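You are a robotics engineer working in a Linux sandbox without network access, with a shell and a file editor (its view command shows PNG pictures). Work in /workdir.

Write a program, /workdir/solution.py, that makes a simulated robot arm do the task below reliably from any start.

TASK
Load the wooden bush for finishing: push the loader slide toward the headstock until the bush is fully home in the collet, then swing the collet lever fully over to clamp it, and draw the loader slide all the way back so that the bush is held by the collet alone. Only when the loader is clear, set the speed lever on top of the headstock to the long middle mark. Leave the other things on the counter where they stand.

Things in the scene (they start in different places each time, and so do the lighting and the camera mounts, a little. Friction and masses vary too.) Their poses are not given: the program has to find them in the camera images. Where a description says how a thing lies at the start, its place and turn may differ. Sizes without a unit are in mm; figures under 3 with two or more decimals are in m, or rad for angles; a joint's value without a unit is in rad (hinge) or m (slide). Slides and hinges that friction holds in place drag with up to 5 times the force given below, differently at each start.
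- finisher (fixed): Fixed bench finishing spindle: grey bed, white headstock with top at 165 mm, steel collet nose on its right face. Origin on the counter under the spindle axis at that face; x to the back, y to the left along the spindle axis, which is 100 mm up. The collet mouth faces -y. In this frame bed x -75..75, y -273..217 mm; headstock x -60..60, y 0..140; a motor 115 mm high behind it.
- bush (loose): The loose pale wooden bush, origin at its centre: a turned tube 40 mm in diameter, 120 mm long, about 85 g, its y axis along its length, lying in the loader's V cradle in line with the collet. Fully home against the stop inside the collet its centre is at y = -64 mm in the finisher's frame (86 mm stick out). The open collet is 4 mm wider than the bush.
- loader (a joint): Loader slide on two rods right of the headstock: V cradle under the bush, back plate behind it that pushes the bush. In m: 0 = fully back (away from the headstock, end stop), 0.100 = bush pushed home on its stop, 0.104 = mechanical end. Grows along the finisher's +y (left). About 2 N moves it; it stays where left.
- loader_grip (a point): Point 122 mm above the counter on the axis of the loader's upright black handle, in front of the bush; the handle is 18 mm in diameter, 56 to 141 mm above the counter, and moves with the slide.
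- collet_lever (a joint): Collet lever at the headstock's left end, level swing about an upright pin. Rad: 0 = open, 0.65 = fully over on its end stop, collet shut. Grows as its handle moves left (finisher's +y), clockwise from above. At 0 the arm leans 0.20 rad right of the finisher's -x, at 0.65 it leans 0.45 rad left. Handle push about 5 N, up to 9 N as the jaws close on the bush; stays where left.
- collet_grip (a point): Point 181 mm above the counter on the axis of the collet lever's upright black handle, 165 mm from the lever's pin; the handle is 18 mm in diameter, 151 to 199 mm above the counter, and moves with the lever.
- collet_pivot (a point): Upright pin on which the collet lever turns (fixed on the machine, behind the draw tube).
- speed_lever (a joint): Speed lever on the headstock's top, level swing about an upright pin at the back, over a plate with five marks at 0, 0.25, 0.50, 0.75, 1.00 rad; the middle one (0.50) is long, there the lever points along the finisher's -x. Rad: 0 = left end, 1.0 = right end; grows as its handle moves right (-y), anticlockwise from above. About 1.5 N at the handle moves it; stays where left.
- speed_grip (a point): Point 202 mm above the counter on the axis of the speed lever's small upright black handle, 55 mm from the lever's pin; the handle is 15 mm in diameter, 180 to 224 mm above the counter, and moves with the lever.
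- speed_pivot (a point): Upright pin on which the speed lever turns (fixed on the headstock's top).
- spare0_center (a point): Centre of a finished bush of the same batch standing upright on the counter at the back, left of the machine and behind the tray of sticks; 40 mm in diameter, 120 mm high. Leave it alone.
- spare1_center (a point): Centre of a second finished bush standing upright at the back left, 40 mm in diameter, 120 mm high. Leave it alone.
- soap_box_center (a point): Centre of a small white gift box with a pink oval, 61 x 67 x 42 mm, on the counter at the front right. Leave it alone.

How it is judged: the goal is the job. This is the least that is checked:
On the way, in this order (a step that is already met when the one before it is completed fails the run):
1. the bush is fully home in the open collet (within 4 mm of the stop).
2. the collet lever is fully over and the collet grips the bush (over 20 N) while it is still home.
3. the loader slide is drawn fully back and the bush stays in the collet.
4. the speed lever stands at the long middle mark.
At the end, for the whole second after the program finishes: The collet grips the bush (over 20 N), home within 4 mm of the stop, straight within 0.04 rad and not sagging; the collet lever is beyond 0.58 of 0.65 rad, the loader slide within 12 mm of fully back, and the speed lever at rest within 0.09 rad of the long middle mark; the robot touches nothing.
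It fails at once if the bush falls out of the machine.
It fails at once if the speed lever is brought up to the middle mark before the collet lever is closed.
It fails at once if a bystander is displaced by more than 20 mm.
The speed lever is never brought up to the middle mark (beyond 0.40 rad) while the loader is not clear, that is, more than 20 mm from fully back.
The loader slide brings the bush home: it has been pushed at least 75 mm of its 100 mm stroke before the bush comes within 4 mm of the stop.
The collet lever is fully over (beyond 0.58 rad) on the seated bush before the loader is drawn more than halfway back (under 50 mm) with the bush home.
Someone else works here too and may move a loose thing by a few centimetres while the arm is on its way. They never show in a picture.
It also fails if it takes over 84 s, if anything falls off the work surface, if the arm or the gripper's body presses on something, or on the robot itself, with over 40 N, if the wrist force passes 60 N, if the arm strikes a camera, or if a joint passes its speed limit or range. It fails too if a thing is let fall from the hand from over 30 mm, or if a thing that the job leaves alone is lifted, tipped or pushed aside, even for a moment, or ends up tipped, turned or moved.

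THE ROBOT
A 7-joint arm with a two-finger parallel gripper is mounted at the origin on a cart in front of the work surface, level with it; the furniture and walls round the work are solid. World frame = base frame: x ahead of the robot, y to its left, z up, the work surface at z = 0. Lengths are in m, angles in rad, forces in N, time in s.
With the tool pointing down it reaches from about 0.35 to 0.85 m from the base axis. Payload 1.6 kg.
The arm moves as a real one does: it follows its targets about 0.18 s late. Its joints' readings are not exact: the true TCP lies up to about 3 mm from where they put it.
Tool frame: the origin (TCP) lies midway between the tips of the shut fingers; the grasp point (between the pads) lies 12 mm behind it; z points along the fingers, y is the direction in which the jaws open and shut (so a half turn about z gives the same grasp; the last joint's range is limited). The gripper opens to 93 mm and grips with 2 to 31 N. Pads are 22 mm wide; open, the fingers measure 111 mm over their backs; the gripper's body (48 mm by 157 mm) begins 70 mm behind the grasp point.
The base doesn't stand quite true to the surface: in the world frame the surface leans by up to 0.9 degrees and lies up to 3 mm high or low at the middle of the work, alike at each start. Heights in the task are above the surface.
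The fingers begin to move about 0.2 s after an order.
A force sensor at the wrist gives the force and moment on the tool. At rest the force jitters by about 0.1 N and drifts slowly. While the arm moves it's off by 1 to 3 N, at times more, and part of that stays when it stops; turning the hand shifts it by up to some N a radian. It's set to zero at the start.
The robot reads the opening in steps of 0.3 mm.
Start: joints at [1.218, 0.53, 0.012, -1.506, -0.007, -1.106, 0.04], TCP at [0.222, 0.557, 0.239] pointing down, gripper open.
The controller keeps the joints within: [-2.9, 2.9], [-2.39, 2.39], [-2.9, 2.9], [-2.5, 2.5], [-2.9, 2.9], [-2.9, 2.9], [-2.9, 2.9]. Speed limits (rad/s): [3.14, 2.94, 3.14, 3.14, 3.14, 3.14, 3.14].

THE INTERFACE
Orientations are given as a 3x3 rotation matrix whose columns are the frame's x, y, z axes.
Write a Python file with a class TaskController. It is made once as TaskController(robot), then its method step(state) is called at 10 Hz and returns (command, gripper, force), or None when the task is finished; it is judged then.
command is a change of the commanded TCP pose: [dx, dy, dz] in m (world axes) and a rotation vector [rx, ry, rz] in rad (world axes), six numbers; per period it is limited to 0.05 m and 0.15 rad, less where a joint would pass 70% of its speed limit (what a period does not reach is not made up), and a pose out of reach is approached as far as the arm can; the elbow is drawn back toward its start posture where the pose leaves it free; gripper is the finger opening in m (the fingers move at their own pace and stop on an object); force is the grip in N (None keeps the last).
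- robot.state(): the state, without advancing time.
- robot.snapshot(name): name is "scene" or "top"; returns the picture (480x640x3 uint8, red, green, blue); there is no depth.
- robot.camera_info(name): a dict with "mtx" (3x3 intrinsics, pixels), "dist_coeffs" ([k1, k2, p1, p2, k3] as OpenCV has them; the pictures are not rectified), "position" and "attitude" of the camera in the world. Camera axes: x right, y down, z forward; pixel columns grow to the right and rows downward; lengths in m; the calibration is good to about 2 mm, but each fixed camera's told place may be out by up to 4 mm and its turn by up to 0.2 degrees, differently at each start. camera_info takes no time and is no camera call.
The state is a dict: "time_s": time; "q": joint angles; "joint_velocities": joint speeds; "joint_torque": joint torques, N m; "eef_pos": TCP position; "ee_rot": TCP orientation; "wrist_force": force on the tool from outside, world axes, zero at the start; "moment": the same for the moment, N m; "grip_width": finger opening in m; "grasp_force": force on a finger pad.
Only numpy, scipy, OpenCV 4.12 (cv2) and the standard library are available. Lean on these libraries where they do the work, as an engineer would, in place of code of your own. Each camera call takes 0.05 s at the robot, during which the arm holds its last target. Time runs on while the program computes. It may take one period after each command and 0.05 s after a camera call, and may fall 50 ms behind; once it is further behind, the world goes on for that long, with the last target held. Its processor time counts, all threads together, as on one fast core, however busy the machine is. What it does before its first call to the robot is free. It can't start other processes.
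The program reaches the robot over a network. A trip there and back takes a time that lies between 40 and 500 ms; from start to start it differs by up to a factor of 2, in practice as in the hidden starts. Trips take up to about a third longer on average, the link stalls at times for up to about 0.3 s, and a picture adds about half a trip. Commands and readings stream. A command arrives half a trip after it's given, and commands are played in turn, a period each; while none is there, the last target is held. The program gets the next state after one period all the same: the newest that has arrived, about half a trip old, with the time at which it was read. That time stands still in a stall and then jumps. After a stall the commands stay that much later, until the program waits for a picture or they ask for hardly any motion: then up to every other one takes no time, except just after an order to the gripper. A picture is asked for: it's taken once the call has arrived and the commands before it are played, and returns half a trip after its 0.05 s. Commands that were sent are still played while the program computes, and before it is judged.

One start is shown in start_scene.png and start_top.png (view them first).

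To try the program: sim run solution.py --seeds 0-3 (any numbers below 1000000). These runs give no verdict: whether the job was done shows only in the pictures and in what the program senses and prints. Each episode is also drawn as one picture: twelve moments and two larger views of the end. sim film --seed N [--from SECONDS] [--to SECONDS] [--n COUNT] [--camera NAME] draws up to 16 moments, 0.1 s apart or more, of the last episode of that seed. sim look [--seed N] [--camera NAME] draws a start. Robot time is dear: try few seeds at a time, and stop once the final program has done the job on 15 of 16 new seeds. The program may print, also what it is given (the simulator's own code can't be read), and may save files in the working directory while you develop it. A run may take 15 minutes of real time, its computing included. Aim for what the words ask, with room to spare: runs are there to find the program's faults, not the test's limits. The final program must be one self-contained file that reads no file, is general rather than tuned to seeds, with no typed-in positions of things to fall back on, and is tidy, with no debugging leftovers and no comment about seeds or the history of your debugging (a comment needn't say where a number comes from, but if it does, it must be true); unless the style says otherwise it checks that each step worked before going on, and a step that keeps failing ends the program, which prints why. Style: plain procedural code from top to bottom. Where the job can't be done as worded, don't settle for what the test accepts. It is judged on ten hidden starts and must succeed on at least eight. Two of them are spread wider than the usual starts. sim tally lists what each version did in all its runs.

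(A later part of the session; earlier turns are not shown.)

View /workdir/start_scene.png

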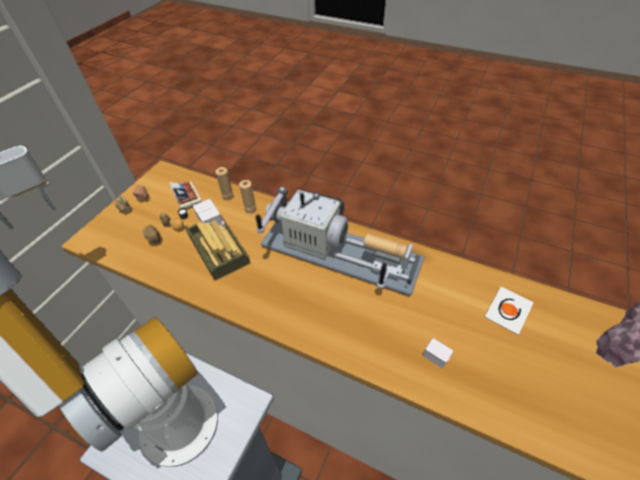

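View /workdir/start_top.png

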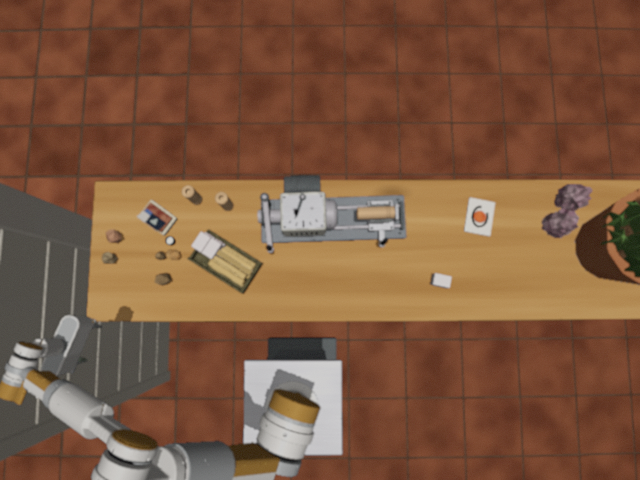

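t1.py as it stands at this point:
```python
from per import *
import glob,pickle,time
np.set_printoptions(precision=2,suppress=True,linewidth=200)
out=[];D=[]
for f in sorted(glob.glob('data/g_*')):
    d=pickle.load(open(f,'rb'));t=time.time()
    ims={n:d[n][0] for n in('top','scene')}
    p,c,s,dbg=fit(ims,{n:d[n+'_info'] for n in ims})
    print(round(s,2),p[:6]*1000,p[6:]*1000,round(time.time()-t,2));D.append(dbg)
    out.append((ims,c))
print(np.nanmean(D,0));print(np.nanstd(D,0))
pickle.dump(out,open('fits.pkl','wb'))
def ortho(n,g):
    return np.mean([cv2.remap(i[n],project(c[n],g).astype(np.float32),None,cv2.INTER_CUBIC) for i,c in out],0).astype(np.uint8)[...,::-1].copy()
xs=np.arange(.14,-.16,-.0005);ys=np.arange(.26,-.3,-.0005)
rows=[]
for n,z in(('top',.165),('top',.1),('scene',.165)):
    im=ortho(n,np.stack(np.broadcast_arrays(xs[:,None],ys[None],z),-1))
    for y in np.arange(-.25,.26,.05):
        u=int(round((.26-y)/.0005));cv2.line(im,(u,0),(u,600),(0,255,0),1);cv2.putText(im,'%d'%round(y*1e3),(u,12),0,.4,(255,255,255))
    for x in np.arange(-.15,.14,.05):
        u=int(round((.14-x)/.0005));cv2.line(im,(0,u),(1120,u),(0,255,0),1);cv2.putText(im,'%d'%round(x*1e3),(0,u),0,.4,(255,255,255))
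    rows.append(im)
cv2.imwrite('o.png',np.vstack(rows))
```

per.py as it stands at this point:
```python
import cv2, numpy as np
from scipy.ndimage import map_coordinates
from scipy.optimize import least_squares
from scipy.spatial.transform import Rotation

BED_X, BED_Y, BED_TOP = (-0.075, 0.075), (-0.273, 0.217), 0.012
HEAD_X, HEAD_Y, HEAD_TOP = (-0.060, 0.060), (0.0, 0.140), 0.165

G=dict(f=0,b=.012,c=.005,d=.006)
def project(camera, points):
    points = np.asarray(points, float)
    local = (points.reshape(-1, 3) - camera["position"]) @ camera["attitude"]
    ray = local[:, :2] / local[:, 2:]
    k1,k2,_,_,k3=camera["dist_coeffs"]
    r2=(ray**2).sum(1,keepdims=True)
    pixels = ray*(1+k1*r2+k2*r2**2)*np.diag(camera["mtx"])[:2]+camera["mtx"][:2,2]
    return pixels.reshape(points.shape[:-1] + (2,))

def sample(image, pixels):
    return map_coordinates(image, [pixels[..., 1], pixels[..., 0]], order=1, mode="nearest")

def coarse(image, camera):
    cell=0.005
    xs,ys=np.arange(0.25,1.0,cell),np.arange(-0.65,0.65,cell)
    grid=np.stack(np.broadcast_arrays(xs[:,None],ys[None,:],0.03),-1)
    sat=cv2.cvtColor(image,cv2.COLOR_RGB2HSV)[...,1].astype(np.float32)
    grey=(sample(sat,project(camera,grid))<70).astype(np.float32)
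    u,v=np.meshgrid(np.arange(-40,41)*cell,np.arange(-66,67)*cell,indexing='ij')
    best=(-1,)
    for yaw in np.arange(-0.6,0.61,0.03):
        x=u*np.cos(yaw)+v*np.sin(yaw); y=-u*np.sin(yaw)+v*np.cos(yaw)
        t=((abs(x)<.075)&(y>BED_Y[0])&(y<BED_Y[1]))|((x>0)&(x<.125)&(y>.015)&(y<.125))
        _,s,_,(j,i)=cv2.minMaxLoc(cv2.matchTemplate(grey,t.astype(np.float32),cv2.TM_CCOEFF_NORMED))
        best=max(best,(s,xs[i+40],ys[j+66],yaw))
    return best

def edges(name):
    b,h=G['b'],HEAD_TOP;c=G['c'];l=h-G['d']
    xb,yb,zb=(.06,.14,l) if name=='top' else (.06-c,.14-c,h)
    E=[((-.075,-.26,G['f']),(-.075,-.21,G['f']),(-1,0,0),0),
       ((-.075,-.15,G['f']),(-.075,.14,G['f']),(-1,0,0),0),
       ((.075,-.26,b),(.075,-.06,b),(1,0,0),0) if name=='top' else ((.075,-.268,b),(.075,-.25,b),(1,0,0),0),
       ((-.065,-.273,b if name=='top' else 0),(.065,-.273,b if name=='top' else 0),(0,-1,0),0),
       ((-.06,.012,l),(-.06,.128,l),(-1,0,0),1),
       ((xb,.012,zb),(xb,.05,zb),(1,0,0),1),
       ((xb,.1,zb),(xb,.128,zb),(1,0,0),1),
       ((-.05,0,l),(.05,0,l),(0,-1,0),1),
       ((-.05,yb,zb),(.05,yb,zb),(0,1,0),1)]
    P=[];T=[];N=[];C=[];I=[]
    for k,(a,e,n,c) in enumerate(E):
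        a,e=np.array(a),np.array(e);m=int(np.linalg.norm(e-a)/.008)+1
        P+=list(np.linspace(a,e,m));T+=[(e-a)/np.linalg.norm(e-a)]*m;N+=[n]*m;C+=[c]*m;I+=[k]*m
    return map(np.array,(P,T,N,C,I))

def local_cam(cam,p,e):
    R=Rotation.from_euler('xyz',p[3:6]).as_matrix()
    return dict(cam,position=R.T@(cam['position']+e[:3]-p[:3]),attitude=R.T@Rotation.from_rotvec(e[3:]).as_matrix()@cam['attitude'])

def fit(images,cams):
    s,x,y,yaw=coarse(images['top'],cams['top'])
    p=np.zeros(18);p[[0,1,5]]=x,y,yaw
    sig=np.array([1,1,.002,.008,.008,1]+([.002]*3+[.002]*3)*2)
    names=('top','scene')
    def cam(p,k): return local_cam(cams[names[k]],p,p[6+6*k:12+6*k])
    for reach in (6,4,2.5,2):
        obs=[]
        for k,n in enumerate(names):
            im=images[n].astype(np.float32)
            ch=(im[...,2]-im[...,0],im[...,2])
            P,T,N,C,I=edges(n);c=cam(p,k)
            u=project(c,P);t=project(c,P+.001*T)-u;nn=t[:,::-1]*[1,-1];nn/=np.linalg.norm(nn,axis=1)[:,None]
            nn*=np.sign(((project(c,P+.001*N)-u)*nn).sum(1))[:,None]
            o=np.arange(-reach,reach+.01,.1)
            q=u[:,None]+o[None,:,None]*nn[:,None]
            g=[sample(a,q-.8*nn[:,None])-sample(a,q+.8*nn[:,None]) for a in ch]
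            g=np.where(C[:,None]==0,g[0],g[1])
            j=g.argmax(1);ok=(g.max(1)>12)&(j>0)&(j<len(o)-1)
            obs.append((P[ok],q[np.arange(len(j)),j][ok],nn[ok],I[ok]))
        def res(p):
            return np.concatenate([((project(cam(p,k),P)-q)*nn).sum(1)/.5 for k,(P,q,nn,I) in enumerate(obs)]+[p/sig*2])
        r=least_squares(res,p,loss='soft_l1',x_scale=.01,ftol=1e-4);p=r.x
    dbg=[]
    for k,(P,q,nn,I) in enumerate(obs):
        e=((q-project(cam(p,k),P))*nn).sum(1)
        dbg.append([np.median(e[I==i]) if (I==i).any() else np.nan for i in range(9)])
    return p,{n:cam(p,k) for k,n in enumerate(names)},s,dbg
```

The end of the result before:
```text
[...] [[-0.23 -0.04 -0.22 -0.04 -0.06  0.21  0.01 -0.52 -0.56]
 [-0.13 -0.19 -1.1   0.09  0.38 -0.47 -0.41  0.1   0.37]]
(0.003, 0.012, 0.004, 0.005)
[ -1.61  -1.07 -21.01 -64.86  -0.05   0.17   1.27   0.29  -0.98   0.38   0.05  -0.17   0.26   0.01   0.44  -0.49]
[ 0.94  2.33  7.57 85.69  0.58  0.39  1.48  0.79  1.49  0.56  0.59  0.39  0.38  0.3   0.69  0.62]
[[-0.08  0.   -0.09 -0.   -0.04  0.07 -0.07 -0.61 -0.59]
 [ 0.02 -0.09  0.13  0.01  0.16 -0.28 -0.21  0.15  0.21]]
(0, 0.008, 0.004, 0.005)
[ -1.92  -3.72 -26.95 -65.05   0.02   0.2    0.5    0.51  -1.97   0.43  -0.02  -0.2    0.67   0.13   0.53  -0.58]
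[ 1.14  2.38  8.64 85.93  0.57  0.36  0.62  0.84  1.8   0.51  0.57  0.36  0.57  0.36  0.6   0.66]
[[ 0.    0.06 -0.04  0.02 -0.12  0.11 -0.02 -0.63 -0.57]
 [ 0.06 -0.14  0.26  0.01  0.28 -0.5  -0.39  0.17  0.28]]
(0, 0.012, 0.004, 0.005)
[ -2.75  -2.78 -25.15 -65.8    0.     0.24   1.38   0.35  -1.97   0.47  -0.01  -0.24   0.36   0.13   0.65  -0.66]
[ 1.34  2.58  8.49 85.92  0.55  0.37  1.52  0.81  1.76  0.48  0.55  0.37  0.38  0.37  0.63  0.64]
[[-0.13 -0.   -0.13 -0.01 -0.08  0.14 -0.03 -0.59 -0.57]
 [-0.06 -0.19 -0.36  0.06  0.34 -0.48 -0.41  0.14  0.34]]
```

```bash
cd /workdir; sed -i 's/G=dict(f=0,b=.012,c=.005,d=.006)/G=dict(f=.004,b=.012,c=.006,d=.006)/; s/\[1,1,.002,.008,.008,1\]/[1,1,.002,.005,.005,1]/' per.py; python3 t1.py >/dev/null; cat > t4.py <<'E'
from per import *
import pickle
np.set_printoptions(precision=2,suppress=True,linewidth=200)
out=pickle.load(open('fits.pkl','rb'))
H=dict(loader=((-.105,-.18),(.062,.137)),collet=((-.11,.175),(.156,.195)),speed=((-.005,.09),(.185,.22)))
for h,(c0,z) in H.items():
    print(h)
    for ims,c in out:
        g=np.stack(np.meshgrid(c0[0]+np.arange(-.02,.02,.0004),c0[1]+np.arange(-.03,.03,.0004),np.linspace(*z,12),indexing='ij'),-1)
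        S={n:sample(cv2.GaussianBlur(np.minimum(ims[n].max(2),90).astype(np.float32),(0,0),.8),project(c[n],g)).mean(2) for n in ims}
        r=[]
        for s in (S['top'],S['scene'],S['top']+S['scene']):
            i=np.unravel_index(s.argmin(),s.shape);r+=[*(g[i][0,:2]*1e3),s.min()]
        x,y=r[6:8]
        print(np.array(r), np.array([np.hypot(x-45,y-70),.5-np.arctan2(y-70,45-x)]) if h=='speed' else np.array([np.hypot(x-52,y-191),.2+np.arctan2(y-191,52-x)]) if h=='collet' else '')
# bright caps of the pins
for h,c0 in dict(collet=(.05,.19),speed=(.045,.07)).items():
    for z in np.arange(.145,.19,.005):
        g=np.stack(np.broadcast_arrays(*np.meshgrid(c0[0]+np.arange(-.012,.012,.0003),c0[1]+np.arange(-.012,.012,.0003),indexing='ij'),z),-1)
        r=[]
        for n in('top','scene'):
            s=np.mean([sample(i[n][...,2].astype(np.float32),project(c[n],g)) for i,c in out],0)
            s=s-cv2.GaussianBlur(s,(0,0),15,borderType=cv2.BORDER_REPLICATE)
            s=s*(np.hypot(g[...,0]-c0[0],g[...,1]-c0[1])<.008)
            r+=[*g[np.unravel_index(s.argmax(),s.shape)][:2]*1e3]
        print(h,round(z,3),np.array(r))
E
python3 t4.py
```

View /workdir/o.png

```text
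loader
[ -96.6  -183.2    36.87  -99.4  -185.2    30.3   -95.8  -184.4    69.02] 
[ -96.2  -186.4    38.7   -99.4  -187.2    64.15  -96.2  -186.4   103.7 ] 
[ -95.8  -183.2    43.06  -99.4  -186.     30.91  -95.4  -184.8    76.4 ] 
[ -96.2  -186.8    38.91 -101.   -188.4    30.45  -96.6  -186.8    71.52] 
[ -95.8  -184.     43.91 -100.2  -186.8    60.84  -95.4  -184.8   106.67] 
[ -97.   -183.6    41.91  -99.4  -186.4    29.21  -95.8  -185.6    74.16] 
[ -96.6  -184.     66.84 -101.8  -186.4    65.4   -95.8  -185.2   133.54] 
[ -97.   -183.2    35.57 -100.2  -186.8    54.26  -95.8  -184.8    92.2 ] 
[ -96.6  -184.4    42.8  -103.   -186.     30.36  -96.2  -185.2    76.73] 
[ -96.6  -184.8    46.08  -99.4  -185.6    67.84  -96.6  -184.8   114.2 ] 
[ -96.2  -184.     62.   -100.2  -186.4    64.81  -95.8  -185.2   128.01] 
[ -97.4  -185.6    34.22 -103.4  -186.4    26.36  -97.8  -185.2    63.32] 
collet
[-112.8   170.6    30.44 -116.    165.8    36.02 -112.8   169.     71.75] [166.26   0.07]
[-112.8   167.     40.98 -116.    164.2    64.99 -113.2   167.    106.86] [166.93   0.06]
[-112.8   172.6    49.33 -119.2   168.2    35.35 -113.6   172.6    88.69] [166.62   0.09]
[-112.4   160.2    38.98 -115.2   157.4    32.69 -112.8   159.8    72.98] [167.73   0.01]
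[-112.8   176.2    45.71 -116.8   173.4    62.98 -113.2   176.2   110.31] [165.86   0.11]
[-111.2   158.2    46.37 -115.6   152.6    38.11 -111.2   157.     89.35] [166.7   -0.01]
[-114.    173.     69.21 -117.2   169.4    62.22 -114.    172.2   132.98] [167.06   0.09]
[-114.4   175.     38.2  -117.6   169.8    57.08 -114.    174.2    98.16] [166.85   0.1 ]
[-112.4   156.6    46.5  -118.8   153.     36.37 -113.2   156.2    85.35] [168.83  -0.01]
[-111.2   158.2    53.9  -114.8   155.     67.05 -111.2   157.8   122.34] [166.54  -0.  ]
[-112.8   168.2    68.38 -115.6   163.4    72.47 -112.4   167.    142.7 ] [166.14   0.06]
[-116.8   178.2    38.64 -122.8   173.4    33.46 -117.6   178.2    79.14] [170.08   0.12]
speed
[ -7.8   94.8   40.5  -13.    90.8   52.48  -8.2   94.4   96.9 ] [58.53  0.07]
[-11.    82.    48.61 -16.6   79.6   65.98 -11.8   82.   117.39] [58.05  0.29]
[ -7.4   93.2   54.78 -15.4   90.    48.77  -9.    93.6  108.61] [58.93  0.09]
[-10.2   85.2   38.72 -16.2   82.    47.83 -11.8   85.2   90.27] [58.8   0.24]
[ -8.6   88.4   53.47 -15.    83.6   63.24  -9.    88.4  120.13] [57.05  0.17]
[-11.8   83.6   55.11 -19.    79.2   50.97 -12.2   83.2  111.3 ] [58.7   0.27]
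[ -7.8   93.2   68.75 -13.    90.4   66.3   -8.2   93.2  137.12] [58.04  0.09]
[-11.    89.6   43.51 -16.6   84.    61.21 -10.2   89.2  110.23] [58.44  0.17]
[-11.    90.8   53.97 -20.2   86.4   53.32 -11.4   90.4  111.8 ] [59.98  0.15]
[ -9.    90.4   55.44 -15.8   86.    68.36  -9.    89.2  128.52] [57.31  0.16]
[-13.8   86.8   68.4  -17.    81.6   70.4  -12.6   84.8  142.82] [59.47  0.25]
[-12.6   86.8   45.19 -21.    83.2   46.36 -14.6   87.2   99.18] [62.03  0.22]
collet 0.145 [ 51.8 190.3  55.7 192.4]
collet 0.15 [ 52.1 189.7  52.4 190. ]
collet 0.155 [ 50.9 189.4  47.6 186.7]
collet 0.16 [ 49.7 188.8  44.3 184.6]
collet 0.165 [ 48.5 188.2  44.3 184.6]
collet 0.17 [ 47.6 187.6  53.9 196.9]
collet 0.175 [ 46.7 187.   55.7 195.4]
collet 0.18 [ 45.8 186.4  55.7 193.9]
collet 0.185 [ 44.9 186.1  51.2 190.9]
collet 0.19 [ 44.  185.5  51.8 187.6]
speed 0.145 [47.7 70.3 45.6 76. ]
speed 0.15 [46.8 70.3 40.5 73.9]
speed 0.155 [45.6 70.  37.2 71.5]
speed 0.16 [44.4 70.  51.6 74.5]
speed 0.165 [43.5 69.7 50.7 73.9]
speed 0.17 [42.3 69.7 47.1 71.2]
speed 0.175 [41.1 69.7 42.6 69.1]
speed 0.18 [40.2 69.4 39.  67. ]
speed 0.185 [39.3 69.4 38.1 66.1]
speed 0.19 [38.4 69.1 33.  58. ]
```

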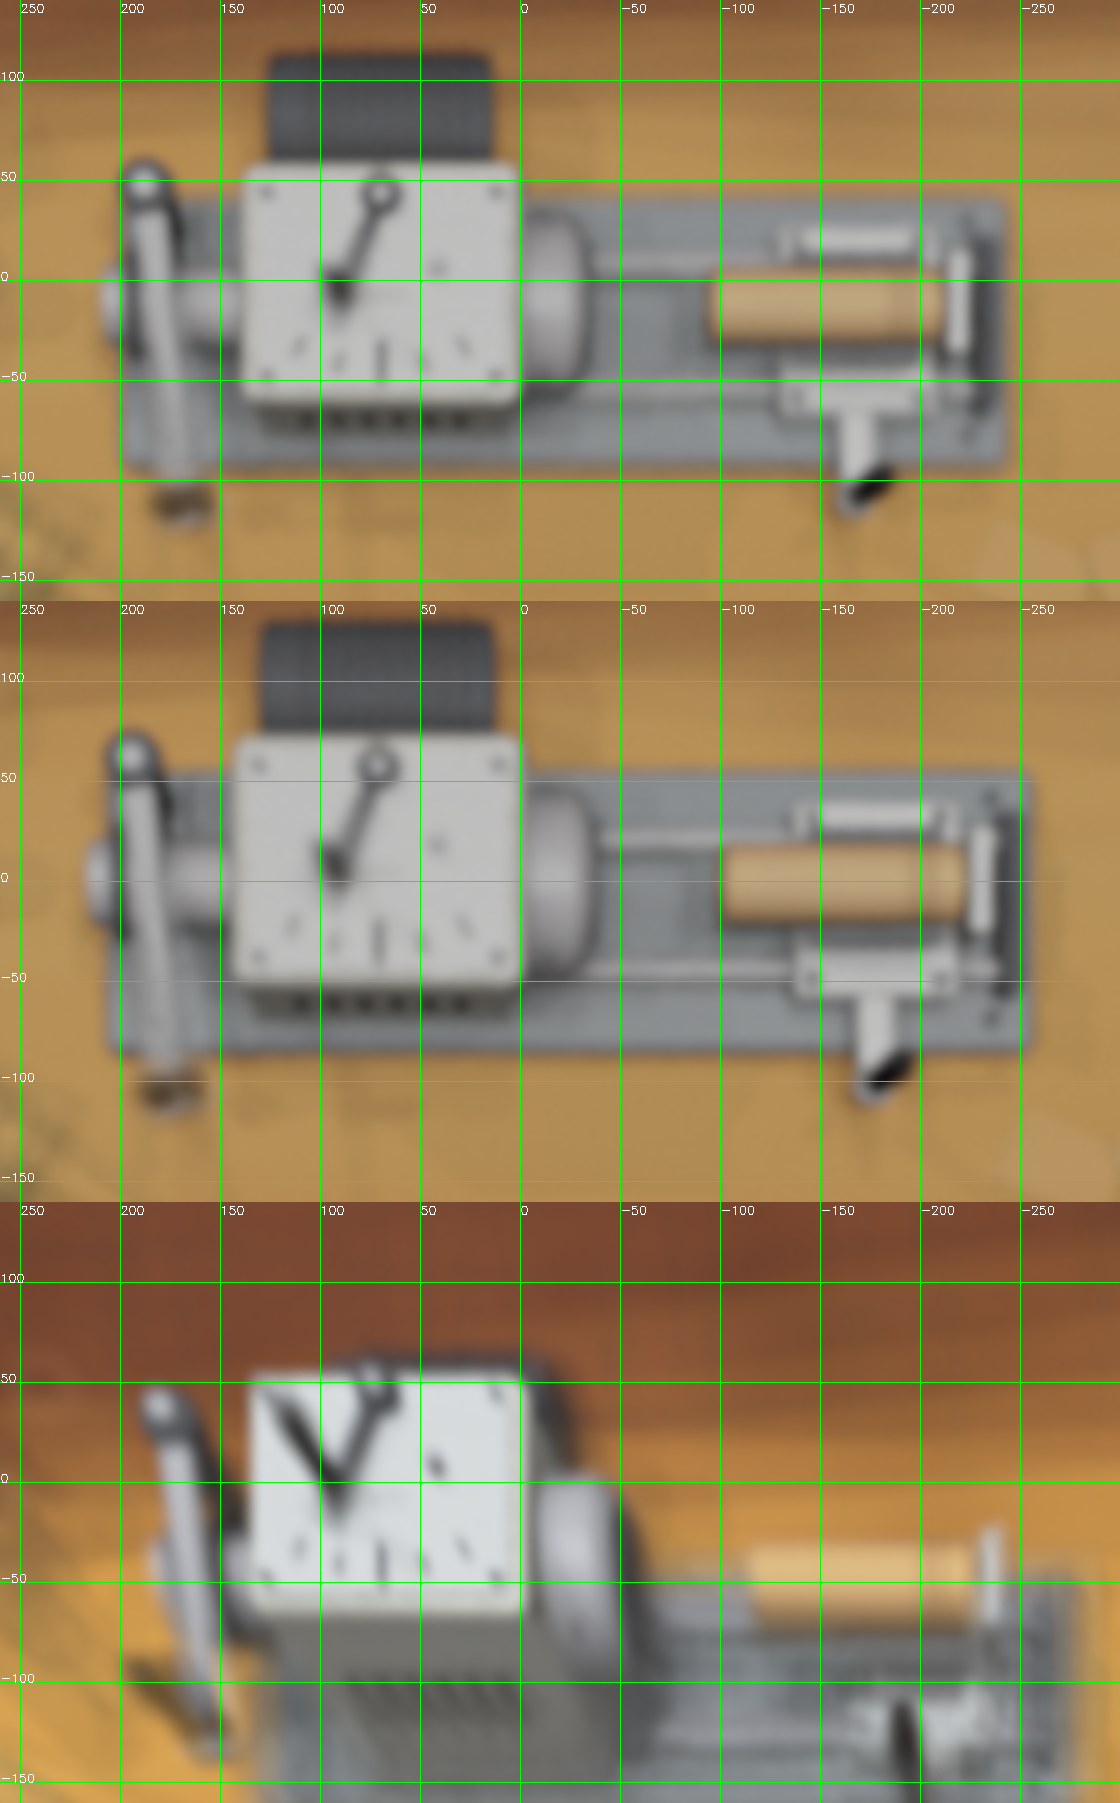

